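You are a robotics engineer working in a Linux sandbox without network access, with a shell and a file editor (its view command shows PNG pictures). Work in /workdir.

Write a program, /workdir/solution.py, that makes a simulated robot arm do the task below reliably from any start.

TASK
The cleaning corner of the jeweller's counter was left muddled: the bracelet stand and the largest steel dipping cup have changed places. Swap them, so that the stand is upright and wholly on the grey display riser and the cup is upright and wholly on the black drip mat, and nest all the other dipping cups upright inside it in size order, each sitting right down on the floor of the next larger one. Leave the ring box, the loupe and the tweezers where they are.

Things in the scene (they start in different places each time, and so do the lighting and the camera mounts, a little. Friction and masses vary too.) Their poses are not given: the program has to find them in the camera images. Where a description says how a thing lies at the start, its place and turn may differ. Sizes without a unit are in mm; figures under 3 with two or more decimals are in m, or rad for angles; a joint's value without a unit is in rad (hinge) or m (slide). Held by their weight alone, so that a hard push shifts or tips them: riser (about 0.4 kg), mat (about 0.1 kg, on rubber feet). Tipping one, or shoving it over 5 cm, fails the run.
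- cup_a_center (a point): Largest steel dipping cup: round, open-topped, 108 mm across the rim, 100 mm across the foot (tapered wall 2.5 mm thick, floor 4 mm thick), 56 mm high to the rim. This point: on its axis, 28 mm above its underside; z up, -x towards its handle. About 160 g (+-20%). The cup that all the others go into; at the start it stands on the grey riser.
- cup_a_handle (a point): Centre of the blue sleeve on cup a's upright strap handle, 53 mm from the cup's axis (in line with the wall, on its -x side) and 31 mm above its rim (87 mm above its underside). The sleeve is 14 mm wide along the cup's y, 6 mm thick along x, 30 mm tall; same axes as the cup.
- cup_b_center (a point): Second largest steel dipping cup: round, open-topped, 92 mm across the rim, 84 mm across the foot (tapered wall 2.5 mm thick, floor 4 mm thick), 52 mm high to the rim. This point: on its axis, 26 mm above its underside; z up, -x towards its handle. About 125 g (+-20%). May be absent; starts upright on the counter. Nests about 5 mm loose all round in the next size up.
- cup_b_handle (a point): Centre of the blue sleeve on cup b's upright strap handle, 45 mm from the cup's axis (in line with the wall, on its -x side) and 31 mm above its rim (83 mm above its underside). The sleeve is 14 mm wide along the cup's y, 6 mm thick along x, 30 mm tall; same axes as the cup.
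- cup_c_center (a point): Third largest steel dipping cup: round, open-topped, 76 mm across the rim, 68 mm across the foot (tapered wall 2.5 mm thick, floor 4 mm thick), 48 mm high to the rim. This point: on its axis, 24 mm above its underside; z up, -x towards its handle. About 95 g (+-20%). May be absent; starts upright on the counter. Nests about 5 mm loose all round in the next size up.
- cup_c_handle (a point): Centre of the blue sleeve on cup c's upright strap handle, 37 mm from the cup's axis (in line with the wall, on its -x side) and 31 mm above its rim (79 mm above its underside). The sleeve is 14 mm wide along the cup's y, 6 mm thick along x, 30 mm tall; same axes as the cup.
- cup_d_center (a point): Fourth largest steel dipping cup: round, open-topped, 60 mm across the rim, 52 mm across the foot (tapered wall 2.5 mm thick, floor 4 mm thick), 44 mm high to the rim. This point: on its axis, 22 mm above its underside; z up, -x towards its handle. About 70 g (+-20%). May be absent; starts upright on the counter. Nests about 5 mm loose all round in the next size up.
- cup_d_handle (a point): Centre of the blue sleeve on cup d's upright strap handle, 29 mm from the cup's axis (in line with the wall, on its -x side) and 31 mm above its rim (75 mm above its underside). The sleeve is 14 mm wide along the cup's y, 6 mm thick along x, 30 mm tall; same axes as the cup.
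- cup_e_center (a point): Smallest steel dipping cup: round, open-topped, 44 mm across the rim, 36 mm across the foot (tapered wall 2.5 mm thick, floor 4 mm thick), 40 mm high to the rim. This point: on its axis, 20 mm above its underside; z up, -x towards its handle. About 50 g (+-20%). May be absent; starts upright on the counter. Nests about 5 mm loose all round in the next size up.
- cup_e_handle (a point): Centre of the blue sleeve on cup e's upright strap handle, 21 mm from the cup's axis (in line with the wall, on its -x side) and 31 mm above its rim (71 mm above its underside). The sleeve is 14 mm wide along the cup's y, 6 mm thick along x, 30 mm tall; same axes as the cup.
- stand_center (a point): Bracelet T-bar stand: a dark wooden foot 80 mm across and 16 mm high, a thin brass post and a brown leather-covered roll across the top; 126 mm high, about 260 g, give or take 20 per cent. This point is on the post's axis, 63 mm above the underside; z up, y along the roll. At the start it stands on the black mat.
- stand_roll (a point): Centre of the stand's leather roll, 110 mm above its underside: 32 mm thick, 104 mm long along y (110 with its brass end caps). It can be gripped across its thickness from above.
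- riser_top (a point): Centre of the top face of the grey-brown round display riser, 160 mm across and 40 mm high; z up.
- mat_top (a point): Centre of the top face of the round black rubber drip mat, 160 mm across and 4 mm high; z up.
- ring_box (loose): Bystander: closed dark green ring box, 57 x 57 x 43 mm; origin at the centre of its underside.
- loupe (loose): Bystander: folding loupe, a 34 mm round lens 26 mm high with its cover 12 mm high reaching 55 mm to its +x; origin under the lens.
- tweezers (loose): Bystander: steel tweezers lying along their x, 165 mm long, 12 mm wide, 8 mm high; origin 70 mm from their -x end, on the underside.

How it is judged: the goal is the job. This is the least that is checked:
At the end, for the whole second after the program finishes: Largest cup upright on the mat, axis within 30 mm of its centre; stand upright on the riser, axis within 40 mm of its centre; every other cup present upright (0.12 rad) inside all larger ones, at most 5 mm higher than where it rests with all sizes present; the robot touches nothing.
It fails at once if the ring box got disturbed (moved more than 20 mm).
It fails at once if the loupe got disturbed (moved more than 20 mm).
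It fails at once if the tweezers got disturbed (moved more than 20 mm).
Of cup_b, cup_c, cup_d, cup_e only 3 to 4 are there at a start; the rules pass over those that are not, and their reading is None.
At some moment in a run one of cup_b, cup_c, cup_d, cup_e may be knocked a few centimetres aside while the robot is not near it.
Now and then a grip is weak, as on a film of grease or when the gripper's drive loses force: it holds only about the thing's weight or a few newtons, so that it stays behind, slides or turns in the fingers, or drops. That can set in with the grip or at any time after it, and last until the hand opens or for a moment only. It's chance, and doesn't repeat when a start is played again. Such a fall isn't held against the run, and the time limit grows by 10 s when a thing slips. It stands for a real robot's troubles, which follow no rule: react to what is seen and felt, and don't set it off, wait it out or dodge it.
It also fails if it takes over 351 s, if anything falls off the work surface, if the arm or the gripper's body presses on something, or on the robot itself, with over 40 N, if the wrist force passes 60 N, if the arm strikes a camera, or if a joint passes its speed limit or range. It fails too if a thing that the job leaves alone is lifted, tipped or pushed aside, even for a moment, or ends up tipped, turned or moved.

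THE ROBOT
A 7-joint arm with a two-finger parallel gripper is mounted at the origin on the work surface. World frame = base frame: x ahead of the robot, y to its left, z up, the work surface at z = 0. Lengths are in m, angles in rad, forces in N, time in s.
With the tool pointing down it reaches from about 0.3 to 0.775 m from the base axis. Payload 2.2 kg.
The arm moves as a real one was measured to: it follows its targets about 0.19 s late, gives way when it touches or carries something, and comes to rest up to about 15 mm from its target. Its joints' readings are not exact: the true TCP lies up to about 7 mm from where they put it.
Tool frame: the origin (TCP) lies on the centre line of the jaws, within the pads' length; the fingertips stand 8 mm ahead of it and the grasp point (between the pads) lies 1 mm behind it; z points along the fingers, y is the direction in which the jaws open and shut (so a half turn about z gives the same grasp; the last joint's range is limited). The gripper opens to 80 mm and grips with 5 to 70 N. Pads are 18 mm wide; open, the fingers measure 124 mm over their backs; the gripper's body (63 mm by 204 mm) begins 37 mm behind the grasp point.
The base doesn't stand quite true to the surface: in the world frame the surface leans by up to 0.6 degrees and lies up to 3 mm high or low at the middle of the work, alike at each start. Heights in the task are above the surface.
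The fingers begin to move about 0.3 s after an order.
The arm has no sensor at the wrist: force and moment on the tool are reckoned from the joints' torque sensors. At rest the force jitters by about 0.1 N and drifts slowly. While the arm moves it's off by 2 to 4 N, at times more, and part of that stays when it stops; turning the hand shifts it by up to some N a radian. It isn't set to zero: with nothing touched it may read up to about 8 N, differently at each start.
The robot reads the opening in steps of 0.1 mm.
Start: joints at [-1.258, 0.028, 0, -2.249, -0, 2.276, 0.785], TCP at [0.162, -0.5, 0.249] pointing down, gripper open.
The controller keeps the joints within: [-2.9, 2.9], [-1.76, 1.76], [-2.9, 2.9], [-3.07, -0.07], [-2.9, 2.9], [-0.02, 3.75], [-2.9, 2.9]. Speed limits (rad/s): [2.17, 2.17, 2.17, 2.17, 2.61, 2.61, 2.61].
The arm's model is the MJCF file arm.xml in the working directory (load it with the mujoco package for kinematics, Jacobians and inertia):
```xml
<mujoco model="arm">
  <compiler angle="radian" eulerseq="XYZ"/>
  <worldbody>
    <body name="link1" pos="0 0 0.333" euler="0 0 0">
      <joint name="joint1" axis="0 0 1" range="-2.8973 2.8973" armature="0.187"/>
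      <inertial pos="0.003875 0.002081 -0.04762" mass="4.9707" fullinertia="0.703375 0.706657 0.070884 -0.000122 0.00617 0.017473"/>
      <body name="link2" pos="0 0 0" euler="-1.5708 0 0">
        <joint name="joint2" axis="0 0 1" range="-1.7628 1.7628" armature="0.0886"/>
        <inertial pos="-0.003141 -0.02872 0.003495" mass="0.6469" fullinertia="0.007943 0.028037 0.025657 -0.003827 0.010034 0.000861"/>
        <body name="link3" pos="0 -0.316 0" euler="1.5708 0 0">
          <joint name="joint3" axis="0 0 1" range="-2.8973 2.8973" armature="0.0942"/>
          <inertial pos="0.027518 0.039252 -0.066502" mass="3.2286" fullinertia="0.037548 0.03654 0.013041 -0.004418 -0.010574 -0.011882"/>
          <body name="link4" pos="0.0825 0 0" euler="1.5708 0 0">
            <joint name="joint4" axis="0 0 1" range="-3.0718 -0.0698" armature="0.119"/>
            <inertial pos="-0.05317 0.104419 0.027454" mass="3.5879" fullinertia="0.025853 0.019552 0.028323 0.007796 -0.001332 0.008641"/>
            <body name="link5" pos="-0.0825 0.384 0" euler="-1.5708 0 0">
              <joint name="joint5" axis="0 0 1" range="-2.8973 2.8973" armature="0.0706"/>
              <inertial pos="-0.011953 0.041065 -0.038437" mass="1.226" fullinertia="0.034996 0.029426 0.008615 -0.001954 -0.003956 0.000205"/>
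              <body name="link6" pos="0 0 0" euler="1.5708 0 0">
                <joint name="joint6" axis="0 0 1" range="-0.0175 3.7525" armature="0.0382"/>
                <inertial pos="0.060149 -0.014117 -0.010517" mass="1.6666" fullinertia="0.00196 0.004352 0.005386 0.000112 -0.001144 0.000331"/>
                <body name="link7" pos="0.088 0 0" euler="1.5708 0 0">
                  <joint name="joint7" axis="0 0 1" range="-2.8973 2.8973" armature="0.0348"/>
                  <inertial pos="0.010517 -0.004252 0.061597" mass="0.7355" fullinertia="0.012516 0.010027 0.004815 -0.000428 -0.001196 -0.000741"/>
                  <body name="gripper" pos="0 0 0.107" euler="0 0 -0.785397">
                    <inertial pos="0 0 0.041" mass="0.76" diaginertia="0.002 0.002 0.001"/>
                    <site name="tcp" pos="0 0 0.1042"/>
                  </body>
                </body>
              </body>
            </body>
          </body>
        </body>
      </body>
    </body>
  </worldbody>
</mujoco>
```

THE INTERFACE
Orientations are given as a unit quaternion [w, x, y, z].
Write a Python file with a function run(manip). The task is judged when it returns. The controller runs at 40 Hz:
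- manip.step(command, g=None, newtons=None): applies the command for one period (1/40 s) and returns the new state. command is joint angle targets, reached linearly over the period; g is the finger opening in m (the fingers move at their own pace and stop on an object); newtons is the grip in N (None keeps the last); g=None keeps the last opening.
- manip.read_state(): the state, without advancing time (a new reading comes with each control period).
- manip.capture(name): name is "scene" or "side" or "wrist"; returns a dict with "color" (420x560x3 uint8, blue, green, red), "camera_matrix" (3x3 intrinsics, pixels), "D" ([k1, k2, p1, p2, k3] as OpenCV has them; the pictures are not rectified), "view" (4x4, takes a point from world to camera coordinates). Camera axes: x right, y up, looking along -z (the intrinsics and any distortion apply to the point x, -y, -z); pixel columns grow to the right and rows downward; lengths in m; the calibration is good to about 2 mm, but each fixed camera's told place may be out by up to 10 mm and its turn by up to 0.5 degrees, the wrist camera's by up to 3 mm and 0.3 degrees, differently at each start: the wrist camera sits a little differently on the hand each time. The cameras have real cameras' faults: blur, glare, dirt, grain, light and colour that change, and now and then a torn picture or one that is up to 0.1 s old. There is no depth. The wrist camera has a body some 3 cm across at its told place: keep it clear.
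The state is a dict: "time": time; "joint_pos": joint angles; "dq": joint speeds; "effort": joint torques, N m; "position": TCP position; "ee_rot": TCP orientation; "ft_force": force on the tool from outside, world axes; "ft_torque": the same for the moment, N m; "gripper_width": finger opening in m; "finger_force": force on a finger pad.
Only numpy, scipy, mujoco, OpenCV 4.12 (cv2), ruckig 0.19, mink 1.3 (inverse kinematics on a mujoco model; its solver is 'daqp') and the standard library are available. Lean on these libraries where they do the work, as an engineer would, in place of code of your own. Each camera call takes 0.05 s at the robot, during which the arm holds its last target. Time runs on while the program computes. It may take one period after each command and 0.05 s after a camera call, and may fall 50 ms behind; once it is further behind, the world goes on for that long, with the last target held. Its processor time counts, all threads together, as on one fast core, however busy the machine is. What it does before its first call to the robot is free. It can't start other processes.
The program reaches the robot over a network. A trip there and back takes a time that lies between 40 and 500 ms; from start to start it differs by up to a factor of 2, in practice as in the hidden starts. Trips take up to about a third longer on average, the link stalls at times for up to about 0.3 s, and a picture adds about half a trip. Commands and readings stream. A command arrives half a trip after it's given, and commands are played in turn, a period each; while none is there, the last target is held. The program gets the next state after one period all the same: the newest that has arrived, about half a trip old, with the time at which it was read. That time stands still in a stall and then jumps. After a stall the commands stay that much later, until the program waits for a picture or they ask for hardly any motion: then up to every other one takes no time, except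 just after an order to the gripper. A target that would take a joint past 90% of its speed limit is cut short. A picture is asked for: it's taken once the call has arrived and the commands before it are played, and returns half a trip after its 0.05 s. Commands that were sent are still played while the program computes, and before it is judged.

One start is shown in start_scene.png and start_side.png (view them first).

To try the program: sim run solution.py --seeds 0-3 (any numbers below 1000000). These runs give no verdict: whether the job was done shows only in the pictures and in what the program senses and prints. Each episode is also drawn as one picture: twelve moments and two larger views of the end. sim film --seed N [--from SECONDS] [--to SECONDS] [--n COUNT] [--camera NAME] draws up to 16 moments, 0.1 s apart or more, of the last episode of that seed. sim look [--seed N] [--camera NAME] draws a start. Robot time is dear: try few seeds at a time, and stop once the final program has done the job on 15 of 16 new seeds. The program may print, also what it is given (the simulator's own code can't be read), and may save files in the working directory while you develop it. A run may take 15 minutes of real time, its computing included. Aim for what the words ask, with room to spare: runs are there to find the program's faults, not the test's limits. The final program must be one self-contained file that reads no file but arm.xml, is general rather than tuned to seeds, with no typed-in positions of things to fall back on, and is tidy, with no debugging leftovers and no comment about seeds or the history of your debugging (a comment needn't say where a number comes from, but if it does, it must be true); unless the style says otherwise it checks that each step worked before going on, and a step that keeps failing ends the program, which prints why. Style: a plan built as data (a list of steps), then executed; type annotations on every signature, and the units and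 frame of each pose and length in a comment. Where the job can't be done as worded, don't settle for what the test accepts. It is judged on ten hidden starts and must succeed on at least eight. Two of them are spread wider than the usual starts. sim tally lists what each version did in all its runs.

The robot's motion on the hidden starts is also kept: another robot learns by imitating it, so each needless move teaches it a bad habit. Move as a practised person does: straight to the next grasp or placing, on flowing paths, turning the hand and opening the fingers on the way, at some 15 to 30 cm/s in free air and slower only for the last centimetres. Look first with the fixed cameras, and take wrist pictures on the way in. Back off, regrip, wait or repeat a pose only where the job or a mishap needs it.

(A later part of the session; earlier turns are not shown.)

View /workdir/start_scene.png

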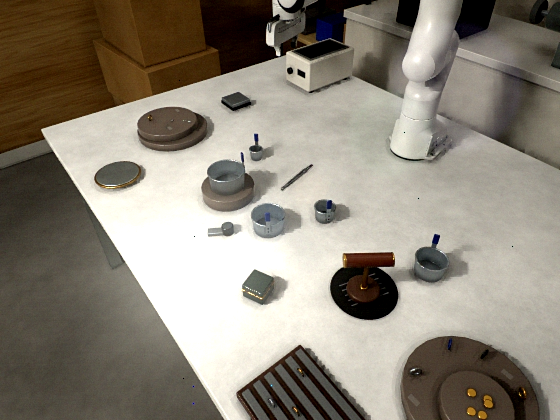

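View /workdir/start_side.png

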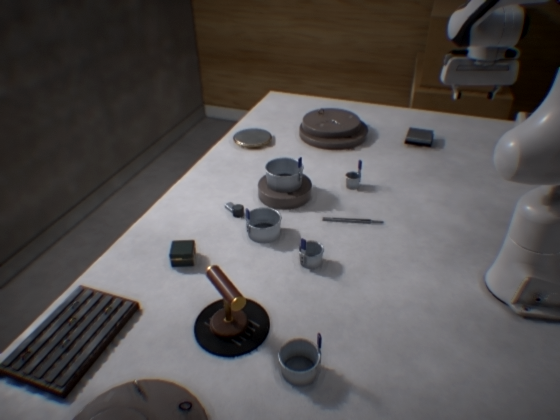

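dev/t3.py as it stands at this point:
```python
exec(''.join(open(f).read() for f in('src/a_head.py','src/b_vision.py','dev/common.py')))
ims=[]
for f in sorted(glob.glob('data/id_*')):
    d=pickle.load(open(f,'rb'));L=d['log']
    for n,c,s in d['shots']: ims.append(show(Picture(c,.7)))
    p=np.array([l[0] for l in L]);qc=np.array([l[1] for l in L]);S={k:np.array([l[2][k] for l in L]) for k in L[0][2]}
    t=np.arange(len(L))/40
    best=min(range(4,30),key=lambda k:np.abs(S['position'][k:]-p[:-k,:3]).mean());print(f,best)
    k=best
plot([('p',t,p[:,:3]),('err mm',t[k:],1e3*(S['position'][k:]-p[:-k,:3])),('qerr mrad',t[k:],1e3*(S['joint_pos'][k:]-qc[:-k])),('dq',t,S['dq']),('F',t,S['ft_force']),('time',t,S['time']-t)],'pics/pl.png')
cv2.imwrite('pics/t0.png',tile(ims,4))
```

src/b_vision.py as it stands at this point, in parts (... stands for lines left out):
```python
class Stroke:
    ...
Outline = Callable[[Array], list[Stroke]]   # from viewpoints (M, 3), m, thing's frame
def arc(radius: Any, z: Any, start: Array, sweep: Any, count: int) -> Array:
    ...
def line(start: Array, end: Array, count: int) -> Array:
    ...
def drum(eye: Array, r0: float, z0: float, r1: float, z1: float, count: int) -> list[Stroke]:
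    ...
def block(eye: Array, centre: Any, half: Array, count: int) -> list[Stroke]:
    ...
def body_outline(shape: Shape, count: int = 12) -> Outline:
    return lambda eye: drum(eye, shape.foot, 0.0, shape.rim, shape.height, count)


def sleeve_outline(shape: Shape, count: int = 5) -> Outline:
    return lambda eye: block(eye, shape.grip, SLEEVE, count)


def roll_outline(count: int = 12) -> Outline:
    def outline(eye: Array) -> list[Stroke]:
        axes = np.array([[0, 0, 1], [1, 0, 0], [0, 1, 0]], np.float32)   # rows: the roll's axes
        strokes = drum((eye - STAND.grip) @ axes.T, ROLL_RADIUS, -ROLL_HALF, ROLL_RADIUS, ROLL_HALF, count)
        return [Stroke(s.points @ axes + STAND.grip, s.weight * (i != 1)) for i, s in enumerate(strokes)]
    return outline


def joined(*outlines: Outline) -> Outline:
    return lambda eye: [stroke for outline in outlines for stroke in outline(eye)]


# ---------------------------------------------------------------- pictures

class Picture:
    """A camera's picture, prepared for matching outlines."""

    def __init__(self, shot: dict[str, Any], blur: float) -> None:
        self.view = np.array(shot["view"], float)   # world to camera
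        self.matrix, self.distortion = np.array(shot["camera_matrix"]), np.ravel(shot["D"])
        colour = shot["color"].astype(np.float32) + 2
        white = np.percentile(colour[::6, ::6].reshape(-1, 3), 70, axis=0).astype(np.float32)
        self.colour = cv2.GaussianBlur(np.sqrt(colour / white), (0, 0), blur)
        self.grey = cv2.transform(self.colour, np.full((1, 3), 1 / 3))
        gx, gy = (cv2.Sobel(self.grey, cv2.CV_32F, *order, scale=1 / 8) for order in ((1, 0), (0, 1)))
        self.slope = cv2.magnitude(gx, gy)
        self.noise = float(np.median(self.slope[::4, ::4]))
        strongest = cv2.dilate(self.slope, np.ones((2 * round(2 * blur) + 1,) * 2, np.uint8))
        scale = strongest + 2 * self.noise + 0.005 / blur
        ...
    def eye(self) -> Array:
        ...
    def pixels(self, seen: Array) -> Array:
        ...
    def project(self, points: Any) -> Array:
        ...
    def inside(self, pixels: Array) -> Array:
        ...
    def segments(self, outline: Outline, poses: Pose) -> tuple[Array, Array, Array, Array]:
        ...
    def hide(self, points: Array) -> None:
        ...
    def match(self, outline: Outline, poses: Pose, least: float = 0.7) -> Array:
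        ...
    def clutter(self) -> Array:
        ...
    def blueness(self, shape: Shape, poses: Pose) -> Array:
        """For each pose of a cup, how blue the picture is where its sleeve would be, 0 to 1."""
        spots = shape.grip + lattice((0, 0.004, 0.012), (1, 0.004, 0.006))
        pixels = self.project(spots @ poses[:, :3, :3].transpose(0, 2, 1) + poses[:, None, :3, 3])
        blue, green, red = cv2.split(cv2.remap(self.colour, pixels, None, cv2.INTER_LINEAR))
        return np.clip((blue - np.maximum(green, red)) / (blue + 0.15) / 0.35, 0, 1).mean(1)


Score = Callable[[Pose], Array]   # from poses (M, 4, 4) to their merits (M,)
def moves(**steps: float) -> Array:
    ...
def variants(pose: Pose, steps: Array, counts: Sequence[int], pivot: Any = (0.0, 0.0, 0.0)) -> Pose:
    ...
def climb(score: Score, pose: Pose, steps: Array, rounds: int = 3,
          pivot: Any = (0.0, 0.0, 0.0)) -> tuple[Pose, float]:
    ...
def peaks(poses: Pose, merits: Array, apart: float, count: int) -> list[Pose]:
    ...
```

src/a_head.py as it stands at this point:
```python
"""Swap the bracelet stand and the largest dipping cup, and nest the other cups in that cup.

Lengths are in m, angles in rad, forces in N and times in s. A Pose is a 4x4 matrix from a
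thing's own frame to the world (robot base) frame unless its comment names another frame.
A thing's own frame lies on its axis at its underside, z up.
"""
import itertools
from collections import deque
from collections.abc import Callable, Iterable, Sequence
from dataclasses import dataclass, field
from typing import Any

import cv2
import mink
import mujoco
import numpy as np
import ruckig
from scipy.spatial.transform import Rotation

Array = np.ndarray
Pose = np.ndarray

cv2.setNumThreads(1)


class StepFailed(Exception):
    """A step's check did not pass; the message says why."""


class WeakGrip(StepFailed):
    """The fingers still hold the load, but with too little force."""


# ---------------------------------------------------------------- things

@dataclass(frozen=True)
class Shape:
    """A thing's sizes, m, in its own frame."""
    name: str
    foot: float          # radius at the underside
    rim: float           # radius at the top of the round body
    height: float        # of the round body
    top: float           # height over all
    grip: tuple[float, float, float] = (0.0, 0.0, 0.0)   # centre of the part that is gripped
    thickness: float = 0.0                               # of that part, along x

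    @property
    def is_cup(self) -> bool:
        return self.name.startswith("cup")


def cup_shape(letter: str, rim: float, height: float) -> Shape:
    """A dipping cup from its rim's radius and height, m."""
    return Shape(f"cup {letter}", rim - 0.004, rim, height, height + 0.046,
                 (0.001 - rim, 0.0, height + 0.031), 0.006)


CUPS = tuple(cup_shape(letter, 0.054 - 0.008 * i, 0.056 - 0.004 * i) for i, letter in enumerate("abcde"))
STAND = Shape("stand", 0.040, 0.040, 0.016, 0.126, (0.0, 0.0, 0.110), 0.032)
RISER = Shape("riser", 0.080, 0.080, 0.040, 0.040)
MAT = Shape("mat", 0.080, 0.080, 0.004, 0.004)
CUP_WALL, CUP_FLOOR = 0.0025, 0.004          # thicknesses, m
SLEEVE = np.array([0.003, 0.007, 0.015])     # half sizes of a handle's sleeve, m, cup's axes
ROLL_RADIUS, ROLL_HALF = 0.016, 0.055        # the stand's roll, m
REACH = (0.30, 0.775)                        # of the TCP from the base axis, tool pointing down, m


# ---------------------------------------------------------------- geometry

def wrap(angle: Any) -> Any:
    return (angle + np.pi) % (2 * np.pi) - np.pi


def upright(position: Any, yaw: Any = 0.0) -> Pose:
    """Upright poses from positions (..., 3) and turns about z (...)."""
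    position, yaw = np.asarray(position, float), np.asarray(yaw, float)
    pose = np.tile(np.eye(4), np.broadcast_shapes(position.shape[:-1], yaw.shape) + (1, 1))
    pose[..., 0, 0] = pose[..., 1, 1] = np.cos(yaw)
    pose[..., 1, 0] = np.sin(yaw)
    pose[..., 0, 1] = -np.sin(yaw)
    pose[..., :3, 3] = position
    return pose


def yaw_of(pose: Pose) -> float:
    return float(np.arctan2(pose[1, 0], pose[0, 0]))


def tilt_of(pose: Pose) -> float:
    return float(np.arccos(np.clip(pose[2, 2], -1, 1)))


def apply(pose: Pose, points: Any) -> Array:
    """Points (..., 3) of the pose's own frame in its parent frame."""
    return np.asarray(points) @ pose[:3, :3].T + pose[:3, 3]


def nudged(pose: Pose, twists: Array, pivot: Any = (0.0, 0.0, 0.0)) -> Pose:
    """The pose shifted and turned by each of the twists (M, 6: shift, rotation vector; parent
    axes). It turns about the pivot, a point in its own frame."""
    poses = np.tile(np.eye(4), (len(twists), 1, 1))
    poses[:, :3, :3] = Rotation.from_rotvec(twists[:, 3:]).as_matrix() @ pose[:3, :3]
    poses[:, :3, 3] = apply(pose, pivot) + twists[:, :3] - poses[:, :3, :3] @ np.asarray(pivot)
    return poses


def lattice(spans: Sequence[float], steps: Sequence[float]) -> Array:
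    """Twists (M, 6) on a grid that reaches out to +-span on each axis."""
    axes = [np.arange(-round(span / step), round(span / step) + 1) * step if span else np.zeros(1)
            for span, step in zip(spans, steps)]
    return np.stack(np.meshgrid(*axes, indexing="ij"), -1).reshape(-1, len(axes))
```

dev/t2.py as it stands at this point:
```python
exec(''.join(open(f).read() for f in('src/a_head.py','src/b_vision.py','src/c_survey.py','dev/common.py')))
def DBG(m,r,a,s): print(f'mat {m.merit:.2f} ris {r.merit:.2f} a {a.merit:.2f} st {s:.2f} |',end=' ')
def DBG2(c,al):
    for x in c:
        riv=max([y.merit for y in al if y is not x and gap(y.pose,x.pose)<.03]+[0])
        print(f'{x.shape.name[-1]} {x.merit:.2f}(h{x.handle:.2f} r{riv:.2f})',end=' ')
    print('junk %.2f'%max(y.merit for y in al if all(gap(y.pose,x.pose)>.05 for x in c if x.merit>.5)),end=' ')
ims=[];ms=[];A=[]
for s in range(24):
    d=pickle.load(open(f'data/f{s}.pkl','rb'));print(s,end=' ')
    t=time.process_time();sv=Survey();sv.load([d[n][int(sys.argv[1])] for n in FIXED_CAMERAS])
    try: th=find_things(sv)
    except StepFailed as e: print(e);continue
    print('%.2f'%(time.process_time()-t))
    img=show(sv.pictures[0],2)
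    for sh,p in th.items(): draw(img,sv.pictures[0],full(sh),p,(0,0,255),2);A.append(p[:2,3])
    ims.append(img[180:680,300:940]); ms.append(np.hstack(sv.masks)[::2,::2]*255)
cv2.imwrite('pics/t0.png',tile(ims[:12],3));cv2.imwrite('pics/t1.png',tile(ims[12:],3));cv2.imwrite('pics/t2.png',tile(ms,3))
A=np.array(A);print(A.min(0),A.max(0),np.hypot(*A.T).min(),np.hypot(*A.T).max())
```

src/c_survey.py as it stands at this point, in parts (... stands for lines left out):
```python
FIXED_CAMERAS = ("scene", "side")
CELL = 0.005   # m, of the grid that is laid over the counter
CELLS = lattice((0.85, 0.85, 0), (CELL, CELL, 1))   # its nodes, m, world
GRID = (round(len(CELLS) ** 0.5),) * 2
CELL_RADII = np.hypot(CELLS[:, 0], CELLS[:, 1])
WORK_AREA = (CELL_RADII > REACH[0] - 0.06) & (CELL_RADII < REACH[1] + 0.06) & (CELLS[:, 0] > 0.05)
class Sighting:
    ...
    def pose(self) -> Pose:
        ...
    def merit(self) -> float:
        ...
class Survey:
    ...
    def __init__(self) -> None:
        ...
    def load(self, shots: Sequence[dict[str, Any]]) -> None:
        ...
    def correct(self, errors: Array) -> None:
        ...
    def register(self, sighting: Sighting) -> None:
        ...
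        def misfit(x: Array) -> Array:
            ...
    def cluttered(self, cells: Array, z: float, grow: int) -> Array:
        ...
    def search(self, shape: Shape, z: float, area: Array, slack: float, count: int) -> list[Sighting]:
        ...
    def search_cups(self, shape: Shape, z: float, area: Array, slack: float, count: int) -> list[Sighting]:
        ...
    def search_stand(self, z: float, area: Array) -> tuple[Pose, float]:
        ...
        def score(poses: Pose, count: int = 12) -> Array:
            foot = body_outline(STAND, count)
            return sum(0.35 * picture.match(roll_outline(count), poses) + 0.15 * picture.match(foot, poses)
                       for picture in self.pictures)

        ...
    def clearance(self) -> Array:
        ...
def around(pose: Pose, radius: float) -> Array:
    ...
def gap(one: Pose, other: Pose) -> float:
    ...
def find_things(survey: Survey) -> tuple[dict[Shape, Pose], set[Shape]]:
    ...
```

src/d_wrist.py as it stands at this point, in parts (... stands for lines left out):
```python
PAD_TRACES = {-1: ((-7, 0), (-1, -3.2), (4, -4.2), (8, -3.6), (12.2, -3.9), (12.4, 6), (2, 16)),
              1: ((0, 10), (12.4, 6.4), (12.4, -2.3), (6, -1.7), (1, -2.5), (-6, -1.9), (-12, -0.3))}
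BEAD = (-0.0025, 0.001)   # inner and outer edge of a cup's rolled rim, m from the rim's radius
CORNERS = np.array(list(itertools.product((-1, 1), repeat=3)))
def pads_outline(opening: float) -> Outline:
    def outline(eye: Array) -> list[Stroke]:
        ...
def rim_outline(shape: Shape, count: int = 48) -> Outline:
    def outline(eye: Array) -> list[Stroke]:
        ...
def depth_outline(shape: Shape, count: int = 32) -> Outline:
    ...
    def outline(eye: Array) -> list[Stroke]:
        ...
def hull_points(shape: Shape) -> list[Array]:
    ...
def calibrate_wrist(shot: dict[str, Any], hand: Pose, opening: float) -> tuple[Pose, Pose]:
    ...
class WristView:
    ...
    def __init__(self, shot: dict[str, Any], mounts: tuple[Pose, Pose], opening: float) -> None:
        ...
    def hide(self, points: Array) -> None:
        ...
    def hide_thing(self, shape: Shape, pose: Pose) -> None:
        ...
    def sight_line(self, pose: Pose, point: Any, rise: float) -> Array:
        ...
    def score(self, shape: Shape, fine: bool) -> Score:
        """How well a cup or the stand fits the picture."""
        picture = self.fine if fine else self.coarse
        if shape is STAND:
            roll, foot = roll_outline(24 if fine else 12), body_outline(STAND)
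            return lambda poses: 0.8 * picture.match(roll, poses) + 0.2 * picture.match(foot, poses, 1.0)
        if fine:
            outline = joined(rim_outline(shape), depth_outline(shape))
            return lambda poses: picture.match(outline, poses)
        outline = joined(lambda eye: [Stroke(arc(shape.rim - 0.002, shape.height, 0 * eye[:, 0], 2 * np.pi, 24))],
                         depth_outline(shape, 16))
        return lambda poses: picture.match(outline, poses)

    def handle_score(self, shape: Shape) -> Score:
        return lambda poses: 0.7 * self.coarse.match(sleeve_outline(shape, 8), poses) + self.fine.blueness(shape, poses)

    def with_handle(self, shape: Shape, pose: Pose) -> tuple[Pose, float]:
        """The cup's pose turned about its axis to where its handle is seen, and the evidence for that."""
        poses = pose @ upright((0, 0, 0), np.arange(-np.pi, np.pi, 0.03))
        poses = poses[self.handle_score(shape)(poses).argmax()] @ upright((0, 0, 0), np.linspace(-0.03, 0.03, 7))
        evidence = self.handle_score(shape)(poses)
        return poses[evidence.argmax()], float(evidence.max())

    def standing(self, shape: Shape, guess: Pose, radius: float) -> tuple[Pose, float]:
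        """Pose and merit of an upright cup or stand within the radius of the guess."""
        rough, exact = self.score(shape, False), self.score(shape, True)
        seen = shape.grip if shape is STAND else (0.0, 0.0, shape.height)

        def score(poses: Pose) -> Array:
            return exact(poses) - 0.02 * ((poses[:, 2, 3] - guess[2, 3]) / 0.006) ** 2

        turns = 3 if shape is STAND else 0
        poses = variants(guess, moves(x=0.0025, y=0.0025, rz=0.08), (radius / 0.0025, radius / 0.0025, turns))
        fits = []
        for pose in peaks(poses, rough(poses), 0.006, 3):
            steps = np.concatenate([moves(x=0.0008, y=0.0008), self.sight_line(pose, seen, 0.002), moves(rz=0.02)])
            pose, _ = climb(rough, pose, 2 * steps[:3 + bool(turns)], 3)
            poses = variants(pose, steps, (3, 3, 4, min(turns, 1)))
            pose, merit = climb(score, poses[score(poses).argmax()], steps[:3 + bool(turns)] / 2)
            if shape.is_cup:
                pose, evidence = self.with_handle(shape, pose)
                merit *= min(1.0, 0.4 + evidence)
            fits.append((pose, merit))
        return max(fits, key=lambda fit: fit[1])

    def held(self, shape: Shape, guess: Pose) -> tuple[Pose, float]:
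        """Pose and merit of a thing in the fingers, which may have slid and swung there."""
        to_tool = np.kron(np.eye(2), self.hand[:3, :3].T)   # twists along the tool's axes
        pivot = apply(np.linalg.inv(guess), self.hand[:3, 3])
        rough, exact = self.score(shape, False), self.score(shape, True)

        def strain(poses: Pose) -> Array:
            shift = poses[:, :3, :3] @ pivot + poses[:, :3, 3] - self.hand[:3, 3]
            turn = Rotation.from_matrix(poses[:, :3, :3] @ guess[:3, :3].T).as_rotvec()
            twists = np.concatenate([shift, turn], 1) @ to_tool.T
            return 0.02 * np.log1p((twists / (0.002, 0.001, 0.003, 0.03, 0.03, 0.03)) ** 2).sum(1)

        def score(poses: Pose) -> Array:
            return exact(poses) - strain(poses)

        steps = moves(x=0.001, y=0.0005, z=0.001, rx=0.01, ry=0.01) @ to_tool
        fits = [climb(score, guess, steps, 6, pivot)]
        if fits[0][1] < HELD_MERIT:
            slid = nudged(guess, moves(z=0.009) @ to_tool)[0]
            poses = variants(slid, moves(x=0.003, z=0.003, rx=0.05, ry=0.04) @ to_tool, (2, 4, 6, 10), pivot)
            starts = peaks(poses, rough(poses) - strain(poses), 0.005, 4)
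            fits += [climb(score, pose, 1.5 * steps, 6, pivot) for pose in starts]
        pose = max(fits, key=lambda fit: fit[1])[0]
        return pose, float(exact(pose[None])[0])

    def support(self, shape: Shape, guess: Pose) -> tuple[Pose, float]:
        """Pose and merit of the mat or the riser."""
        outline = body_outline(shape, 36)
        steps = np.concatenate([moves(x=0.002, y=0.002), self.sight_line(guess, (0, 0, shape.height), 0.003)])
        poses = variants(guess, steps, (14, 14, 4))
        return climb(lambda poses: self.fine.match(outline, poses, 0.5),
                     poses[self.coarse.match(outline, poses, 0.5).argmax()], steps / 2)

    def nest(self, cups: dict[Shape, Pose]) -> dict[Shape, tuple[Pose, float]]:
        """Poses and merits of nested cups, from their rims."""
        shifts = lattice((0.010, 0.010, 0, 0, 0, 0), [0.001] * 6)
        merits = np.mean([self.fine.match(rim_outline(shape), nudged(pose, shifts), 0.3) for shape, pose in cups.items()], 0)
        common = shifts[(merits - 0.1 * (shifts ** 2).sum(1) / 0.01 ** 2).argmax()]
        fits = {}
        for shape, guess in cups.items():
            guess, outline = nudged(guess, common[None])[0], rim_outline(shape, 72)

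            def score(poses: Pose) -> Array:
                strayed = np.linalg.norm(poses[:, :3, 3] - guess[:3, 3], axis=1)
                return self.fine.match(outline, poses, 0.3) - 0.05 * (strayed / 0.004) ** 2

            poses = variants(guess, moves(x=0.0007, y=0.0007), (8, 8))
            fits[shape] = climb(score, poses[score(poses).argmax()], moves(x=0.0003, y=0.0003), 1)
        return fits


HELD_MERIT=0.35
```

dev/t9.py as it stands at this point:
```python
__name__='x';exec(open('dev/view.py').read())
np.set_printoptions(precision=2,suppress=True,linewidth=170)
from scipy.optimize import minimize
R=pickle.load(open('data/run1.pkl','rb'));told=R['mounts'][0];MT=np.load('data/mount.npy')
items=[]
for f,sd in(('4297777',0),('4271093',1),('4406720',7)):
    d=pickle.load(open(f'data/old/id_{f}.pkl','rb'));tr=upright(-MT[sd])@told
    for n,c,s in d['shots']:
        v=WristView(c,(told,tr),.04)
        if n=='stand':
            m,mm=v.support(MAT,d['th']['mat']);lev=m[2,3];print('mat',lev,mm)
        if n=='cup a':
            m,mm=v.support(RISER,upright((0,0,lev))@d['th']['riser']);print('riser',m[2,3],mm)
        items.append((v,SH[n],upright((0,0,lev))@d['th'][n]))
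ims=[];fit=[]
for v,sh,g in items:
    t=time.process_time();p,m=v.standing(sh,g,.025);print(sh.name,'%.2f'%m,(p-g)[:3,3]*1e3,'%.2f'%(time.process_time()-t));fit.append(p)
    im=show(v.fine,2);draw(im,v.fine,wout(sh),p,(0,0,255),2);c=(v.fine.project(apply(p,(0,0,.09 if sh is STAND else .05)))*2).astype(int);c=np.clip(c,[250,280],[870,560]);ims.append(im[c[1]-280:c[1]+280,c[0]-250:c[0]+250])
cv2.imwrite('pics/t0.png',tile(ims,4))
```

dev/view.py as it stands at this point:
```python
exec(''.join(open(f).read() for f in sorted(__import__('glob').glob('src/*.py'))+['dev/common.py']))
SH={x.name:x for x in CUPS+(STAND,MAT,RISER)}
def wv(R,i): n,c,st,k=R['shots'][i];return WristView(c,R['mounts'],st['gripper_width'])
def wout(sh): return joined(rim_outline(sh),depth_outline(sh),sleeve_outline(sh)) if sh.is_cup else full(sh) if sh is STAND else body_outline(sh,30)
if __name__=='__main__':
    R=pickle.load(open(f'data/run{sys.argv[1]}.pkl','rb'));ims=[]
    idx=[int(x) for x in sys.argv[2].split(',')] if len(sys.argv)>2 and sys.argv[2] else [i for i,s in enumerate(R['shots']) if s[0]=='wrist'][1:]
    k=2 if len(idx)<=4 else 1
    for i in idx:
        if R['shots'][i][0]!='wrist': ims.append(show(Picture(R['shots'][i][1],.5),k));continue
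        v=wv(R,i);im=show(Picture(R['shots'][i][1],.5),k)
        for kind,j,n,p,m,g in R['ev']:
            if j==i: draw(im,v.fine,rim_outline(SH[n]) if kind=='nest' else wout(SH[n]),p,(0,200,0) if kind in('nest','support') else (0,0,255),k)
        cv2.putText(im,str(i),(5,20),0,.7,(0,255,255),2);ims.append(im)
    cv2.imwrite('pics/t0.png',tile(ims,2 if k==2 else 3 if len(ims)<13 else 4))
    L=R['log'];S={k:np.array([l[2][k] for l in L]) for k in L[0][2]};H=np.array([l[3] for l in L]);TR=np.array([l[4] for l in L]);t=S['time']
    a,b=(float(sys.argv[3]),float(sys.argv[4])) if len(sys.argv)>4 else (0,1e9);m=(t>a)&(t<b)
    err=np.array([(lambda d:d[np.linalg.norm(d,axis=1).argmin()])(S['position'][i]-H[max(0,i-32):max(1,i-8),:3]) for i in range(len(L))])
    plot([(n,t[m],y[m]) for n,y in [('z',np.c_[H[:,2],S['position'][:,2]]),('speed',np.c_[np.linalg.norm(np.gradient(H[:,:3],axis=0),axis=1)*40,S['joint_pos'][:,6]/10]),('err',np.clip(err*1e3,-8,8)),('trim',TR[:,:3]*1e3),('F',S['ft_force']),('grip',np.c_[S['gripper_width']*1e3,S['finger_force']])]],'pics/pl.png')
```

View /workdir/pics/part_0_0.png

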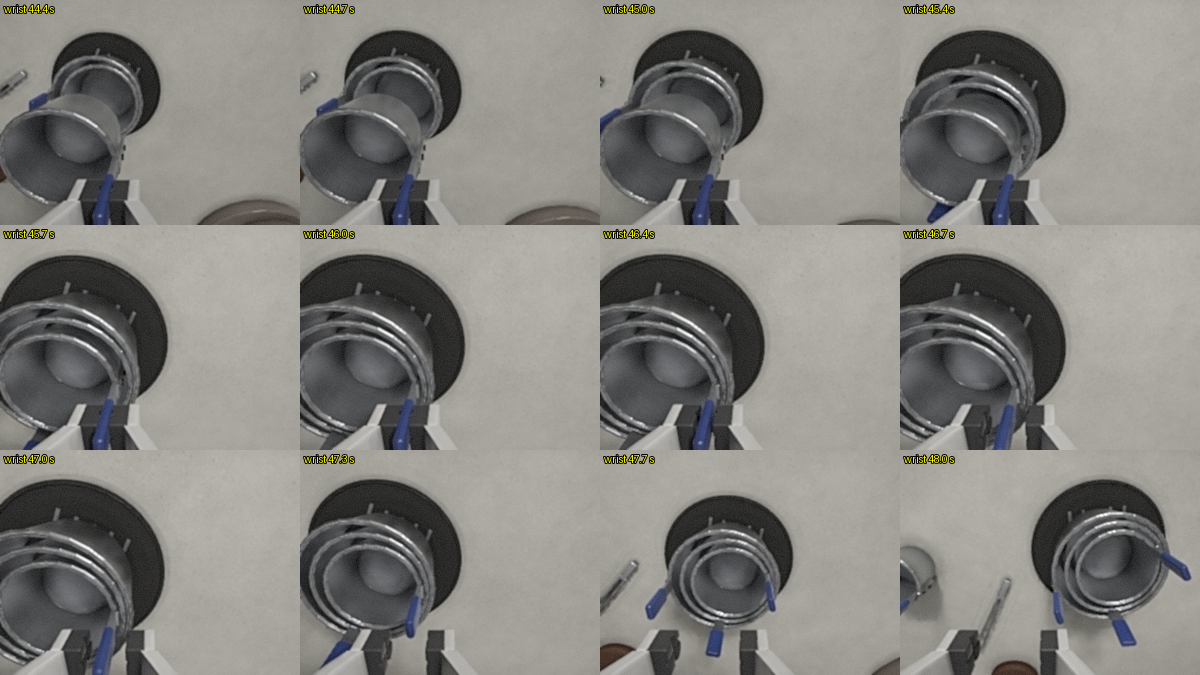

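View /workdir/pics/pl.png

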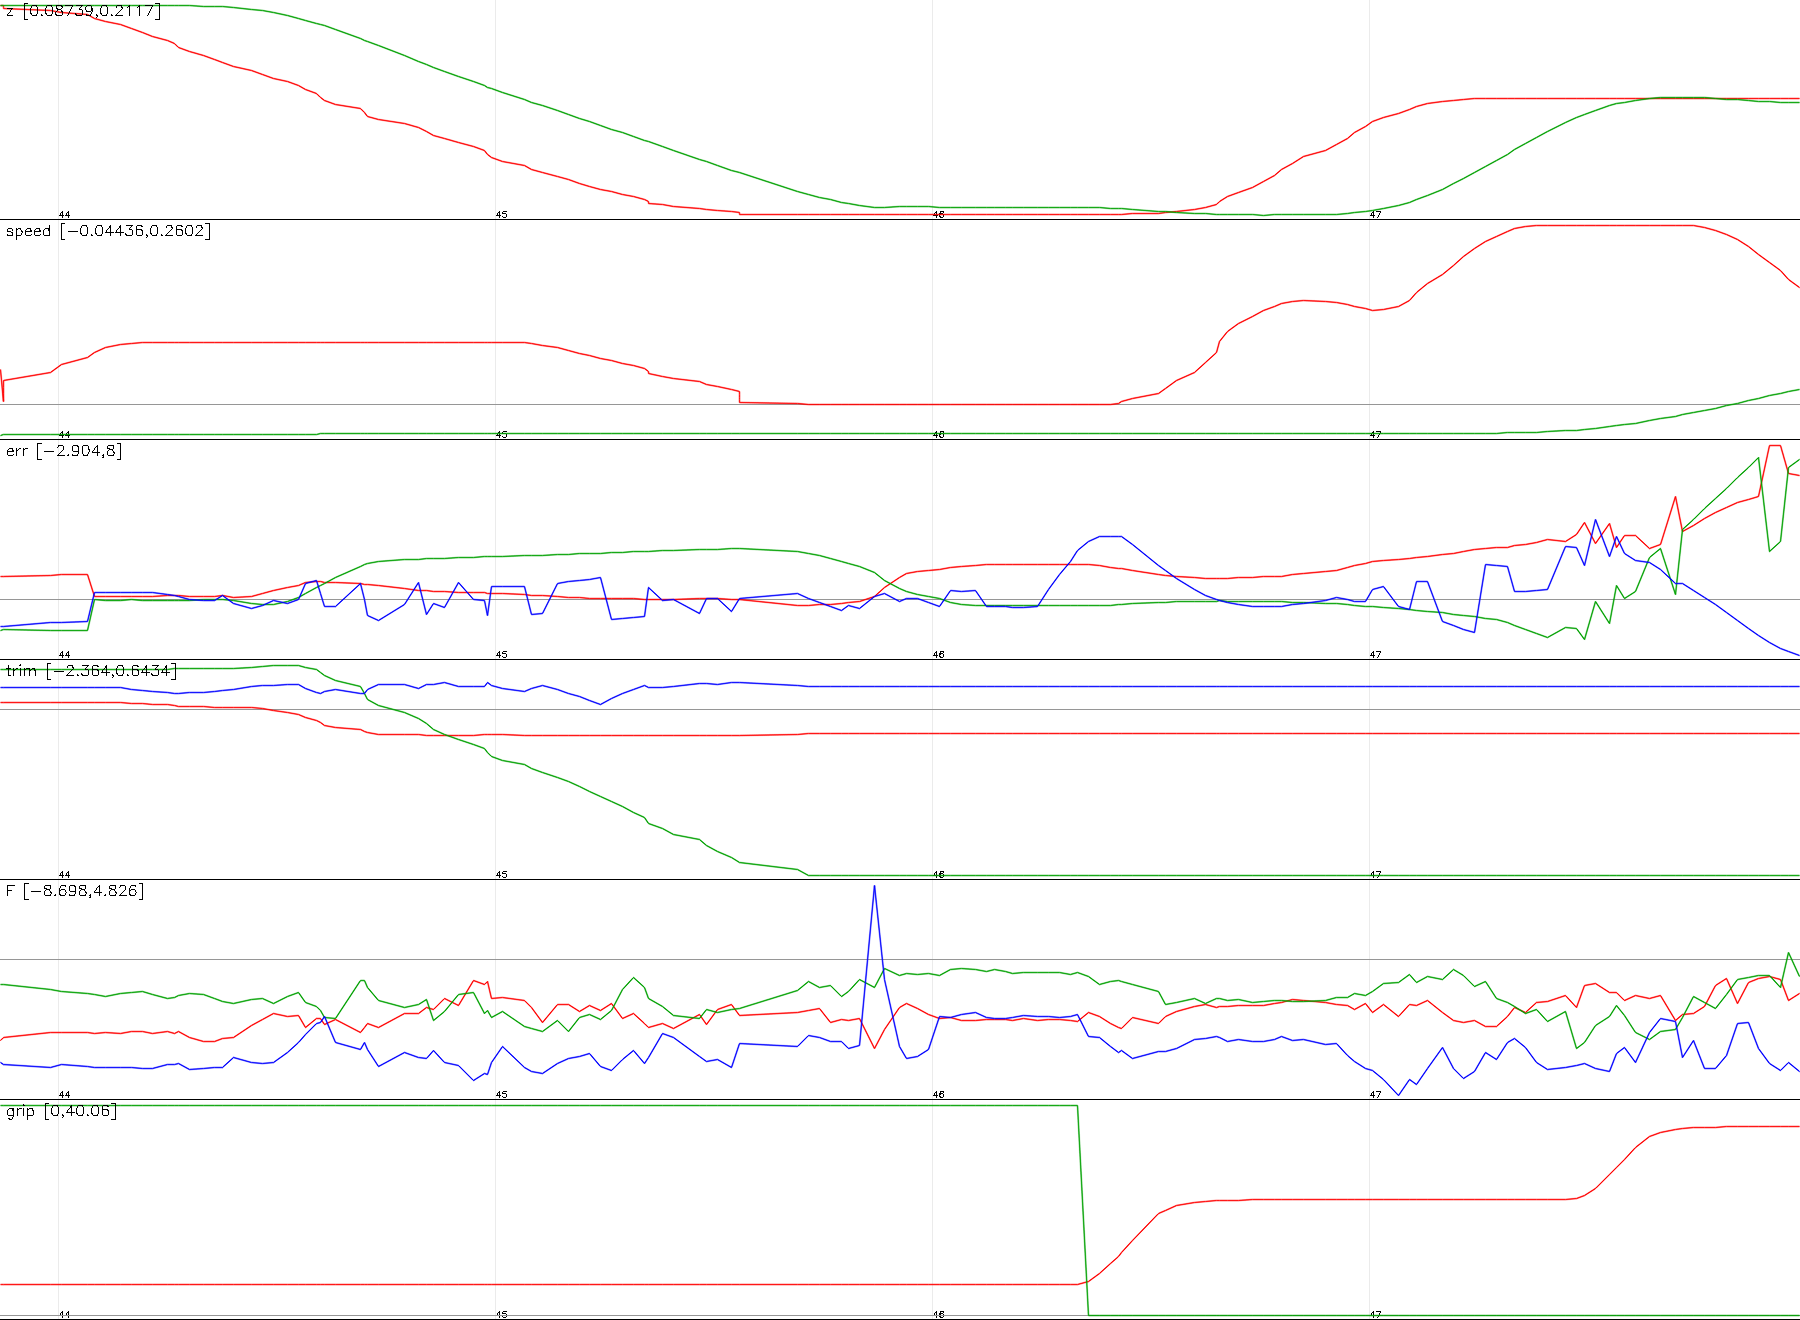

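```bash
cd /workdir; cat > dev/sub.py <<'E'
def sub(f,*pairs):
    s=open(f).read()
    for a,b in zip(pairs[::2],pairs[1::2]):
        assert a in s,(f,a);s=s.replace(a,b)
    open(f,'w').write(s)
def between(f,a,b,new):
    s=open(f).read();i=s.index(a);j=s.index(b,i) if b else len(s)
    open(f,'w').write(s[:i]+new+s[j:])
E
python3 - <<'E'
exec(open('dev/sub.py').read())
sub('src/b_vision.py',"shape.grip + lattice((0, 0.004, 0.012), (1, 0.004, 0.006))","shape.grip + lattice((0, 0.006, 0.014), (1, 0.003, 0.0035))")
between('src/b_vision.py','def roll_outline','def joined','''def roll_outline(count: int = 12) -> Outline:
    def outline(eye: Array) -> list[Stroke]:
        axes = np.array([[0, 0, 1], [1, 0, 0], [0, 1, 0]], np.float32)   # rows: the roll's axes
        eye = (eye - STAND.grip) @ axes.T
        back, _, base, *_ = drum(eye, CAP_RADIUS, -ROLL_HALF, CAP_RADIUS, ROLL_HALF, count)
        sides = drum(eye, ROLL_RADIUS, -ROLL_HALF, ROLL_RADIUS, ROLL_HALF, count)[3:]
        return [Stroke(s.points @ axes + STAND.grip, weight) for s, weight in zip((back, base, *sides), (2, 2, 1, 1))]
    return outline


def foot_outline(count: int = 12) -> Outline:
    """The stand's foot, where the roll does not hide it."""
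    def outline(eye: Array) -> list[Stroke]:
        back, _, base, *_ = drum(eye, STAND.foot, 0.0, STAND.rim, STAND.height - 0.002, count)
        strokes = []
        for points in (back.points, base.points):
            share = (STAND.grip[2] - points[:, 1:, 2:]) / (eye[:, None, 2:] - points[:, 1:, 2:])
            at_roll = np.abs(points[:, 1:] + share * (eye[:, None] - points[:, 1:]))
            strokes.append(Stroke(points, (at_roll[..., 0] > CAP_RADIUS) | (at_roll[..., 1] > ROLL_HALF + 0.005)))
        return strokes
    return outline


''')
sub('src/a_head.py',"ROLL_RADIUS, ROLL_HALF = 0.016, 0.055        # the stand's roll, m","ROLL_RADIUS, CAP_RADIUS, ROLL_HALF = 0.016, 0.0168, 0.055   # the stand's roll and its end caps, m")
sub('src/c_survey.py',"foot = body_outline(STAND, count)","foot = foot_outline(count)")
sub('src/d_wrist.py','''            roll, foot = roll_outline(24 if fine else 12), body_outline(STAND)
            return lambda poses: 0.8 * picture.match(roll, poses) + 0.2 * picture.match(foot, poses, 1.0)
''','''            roll, foot = roll_outline(24 if fine else 12), foot_outline(24 if fine else 12)
            return lambda poses: 0.75 * picture.match(roll, poses, 0.5) + 0.25 * picture.match(foot, poses)
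''')
between('src/d_wrist.py','    def handle_score','    def standing','''    def with_handle(self, shape: Shape, pose: Pose) -> tuple[Pose, float]:
        """The cup's pose turned about its axis to where its handle is seen, and the evidence for that."""
        poses, outline = pose @ upright((0, 0, 0), np.arange(-np.pi, np.pi, 0.015)), sleeve_outline(shape, 8)
        blue = self.fine.blueness(shape, poses)
        edges = (self.coarse.match(outline, poses) + self.fine.match(outline, poses)) / 2
        best = (edges + BW*blue / max(blue.max(), 0.2)).argmax()
        return poses[best], float(edges[best] + blue[best])

''')
between('src/d_wrist.py','    def nest(',None,'''    def nest(self, cups: dict[Shape, Pose]) -> dict[Shape, tuple[Pose, float]]:
        """Poses and merits of nested cups (largest first): the chain of shifts that fits all their
        rims best while each cup stays inside the one before."""
        shifts = lattice((0.009, 0.009, 0, 0, 0, 0), [0.00075] * 6)
        apart = shifts[:, None, :2] - shifts[None, :, :2]
        total, fits, links, outer = np.zeros(len(shifts)), [], [], None
        for shape, guess in cups.items():
            poses = nudged(guess, shifts)
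            fits.append((shape, poses, self.fine.match(rim_outline(shape, 64), poses, 0.3)))
            if outer is not None:
                off_centre = np.linalg.norm(apart + guess[:2, 3] - cups[outer][:2, 3], axis=-1)
                options = (total - 0.02 * (apart ** 2).sum(-1) / 0.004 ** 2
                           - 150 * np.maximum(0, off_centre - (outer.rim - shape.rim - 0.0035)))
                links.append(options.argmax(1))
                total = options.max(1)
            total, outer = total + fits[-1][2] - 0.03 * (shifts ** 2).sum(1) / 0.005 ** 2, shape
        choices = [total.argmax()]
        for link in reversed(links):
            choices.insert(0, link[choices[0]])
        return {shape: (poses[choice], merits[choice]) for (shape, poses, merits), choice in zip(fits, choices)}
BW=1.0
HELD_MERIT=0.3
''')
sub('src/d_wrist.py','''        fits = [climb(score, guess, steps, 6, pivot)]
        if fits[0][1] < HELD_MERIT:''','''        poses = variants(guess, steps[[0, 2]], (8, 7))
        fits = [climb(score, poses[score(poses).argmax()], steps, 6, pivot)]
        if fits[0][1] < HELD_MERIT:''')
E
cat > dev/t10.py <<'E'
__name__='x';exec(open('dev/view.py').read())
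np.set_printoptions(precision=1,suppress=True,linewidth=170)
def H(st):
    T=np.eye(4);T[:3,:3]=Rotation.from_quat(st['ee_rot'],scalar_first=True).as_matrix();T[:3,3]=st['position'];return T
E=[];ims=[]
for sd in sys.argv[1].split(','):
    R=pickle.load(open(f'data/run{sd}.pkl','rb'));last=None
    for kind,i,n,p,m,g in R['ev']:
        if kind=='pick': last=(i,g,p)
        if kind=='held' and (len(sys.argv)<3 or n.startswith(sys.argv[2])):
            sh=SH[n];j,g0,p0=last;v=wv(R,j);a,ma=v.standing(sh,g0,.025 if gap(g0,p0)<.025 else .09)
            k=next(k for k in range(R['shots'][j][3],len(R['log'])) if R['log'][k][2]['finger_force']>20)
            pred=apply(np.linalg.inv(H(R['log'][k][2]))@a,sh.grip)
            w=wv(R,i);b,mb=w.held(sh,g);ih=np.linalg.inv(w.hand)@b;meas=apply(ih,sh.grip);d=(meas-pred*[1,0,1])*1e3
            print(sd,j,n,'%.2f %.2f'%(ma,mb),d,'y at grasp %.1f'%(pred[1]*1e3),'tilt',(FLIP@ih)[:2,2]*100,'dz %.1f'%((a-g0)[2,3]*1e3));E.append((sh is STAND,*d))
            if sh is STAND:
                for vv,pp in((v,a),(w,b)): im=show(vv.fine);draw(im,vv.fine,joined(roll_outline(24),foot_outline(24)),pp,(0,0,255));ims.append(im[:,30:430])
E=np.array(E)
for s in(0,1):
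    if (E[:,0]==s).any(): print(E[E[:,0]==s,1:].mean(0),E[E[:,0]==s,1:].std(0))
if ims: cv2.imwrite('pics/t0.png',tile(ims[:20],4))
E
python3 dev/t10.py 0,2,3,4
```

View /workdir/pics/t0.png

```text
0 3 stand 0.54 0.56 [-0.1 -0.2 -0. ] y at grasp 1.7 tilt [-1.1 -0.4] dz 0.4
0 5 cup a 0.42 0.44 [0.8 0.  1.7] y at grasp -1.8 tilt [ 0.8 -0.8] dz 3.8
0 7 cup b 0.51 0.43 [ 0.3 -0.4  1.8] y at grasp -0.7 tilt [ 2.4 -1. ] dz 3.6
0 9 cup c 0.47 0.41 [ 0.8 -0.5 -1.2] y at grasp -2.5 tilt [-2.1 -0.9] dz 5.4
0 11 cup d 0.42 0.43 [ 0.5 -0.3 -0.6] y at grasp -0.8 tilt [-1.3 -0.6] dz 1.9
0 14 stand 0.65 0.54 [ 1.7 -0.8 -2.2] y at grasp -0.0 tilt [ 0.4 -1.1] dz -1.7
2 3 stand 0.59 0.60 [-0.3 -1.2 -3.7] y at grasp -2.3 tilt [-0.9 -1.8] dz -1.6
2 6 cup a 0.50 0.43 [-2.1 -0.7 -0.1] y at grasp 0.1 tilt [-2.3 -0.2] dz 0.4
2 9 cup b 0.42 0.34 [-0.4  0.   0.6] y at grasp -2.1 tilt [-1.3 -0.8] dz -0.7
2 11 cup d 0.42 0.39 [-2.  -0.3 -1.5] y at grasp -4.7 tilt [ 0.3 -0.5] dz 1.4
2 13 cup e 0.42 0.39 [-3.2 -1.  -0.5] y at grasp 0.9 tilt [-2.   0.2] dz 2.4
2 16 stand 0.64 0.41 [-1.6 -0.7 -0.6] y at grasp 0.0 tilt [-1.3 -0.1] dz -0.3
3 3 stand 0.53 0.58 [-1.  -0.4 -3.1] y at grasp -1.2 tilt [-1.2 -1.8] dz -0.3
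3 5 cup a 0.51 0.31 [ 0.3 -0.7  0.3] y at grasp 0.6 tilt [0.2 0. ] dz -0.2
3 7 cup b 0.47 0.39 [-1.4  0.  -0. ] y at grasp 2.7 tilt [-0.4 -1.3] dz 1.8
3 9 cup c 0.49 0.36 [ 0.7  0.1 -1.5] y at grasp 1.2 tilt [ 0.5 -1. ] dz -3.1
3 11 cup d 0.44 0.49 [ 0.4 -0.4 -0.2] y at grasp -1.7 tilt [-0.   0.1] dz 2.5
3 13 cup e 0.40 0.42 [ 1.2  0.9 -0.3] y at grasp 1.0 tilt [ 1.  -1.4] dz 1.6
3 16 stand 0.68 0.43 [-0.9 -0.4 -3.3] y at grasp 0.6 tilt [-0.3 -0.9] dz -2.1
4 3 stand 0.52 0.59 [-0.6 -0.5 -7.9] y at grasp 0.7 tilt [-0.5 -1. ] dz -5.2
4 5 cup a 0.53 0.42 [-0.8 -0.6  0. ] y at grasp -0.5 tilt [-1.4 -0.9] dz 4.6
4 7 cup c 0.47 0.44 [ 2.  -0.6 -2.8] y at grasp 2.3 tilt [-0.3  0.5] dz -3.8
4 9 cup d 0.48 0.43 [ 1.2 -0.4 -0.8] y at grasp 1.7 tilt [ 1.8 -1.4] dz 1.6
4 11 cup e 0.44 0.47 [ 1.1 -1.  -4. ] y at grasp 1.8 tilt [0.3 1.6] dz -0.9
4 14 stand 0.63 0.41 [-0.2 -1.2 -3.6] y at grasp -1.9 tilt [-0.3 -0.3] dz 0.5
[-0.  -0.3 -0.5] [1.4 0.4 1.4]
[-0.4 -0.7 -3.1] [0.9 0.3 2.3]
```

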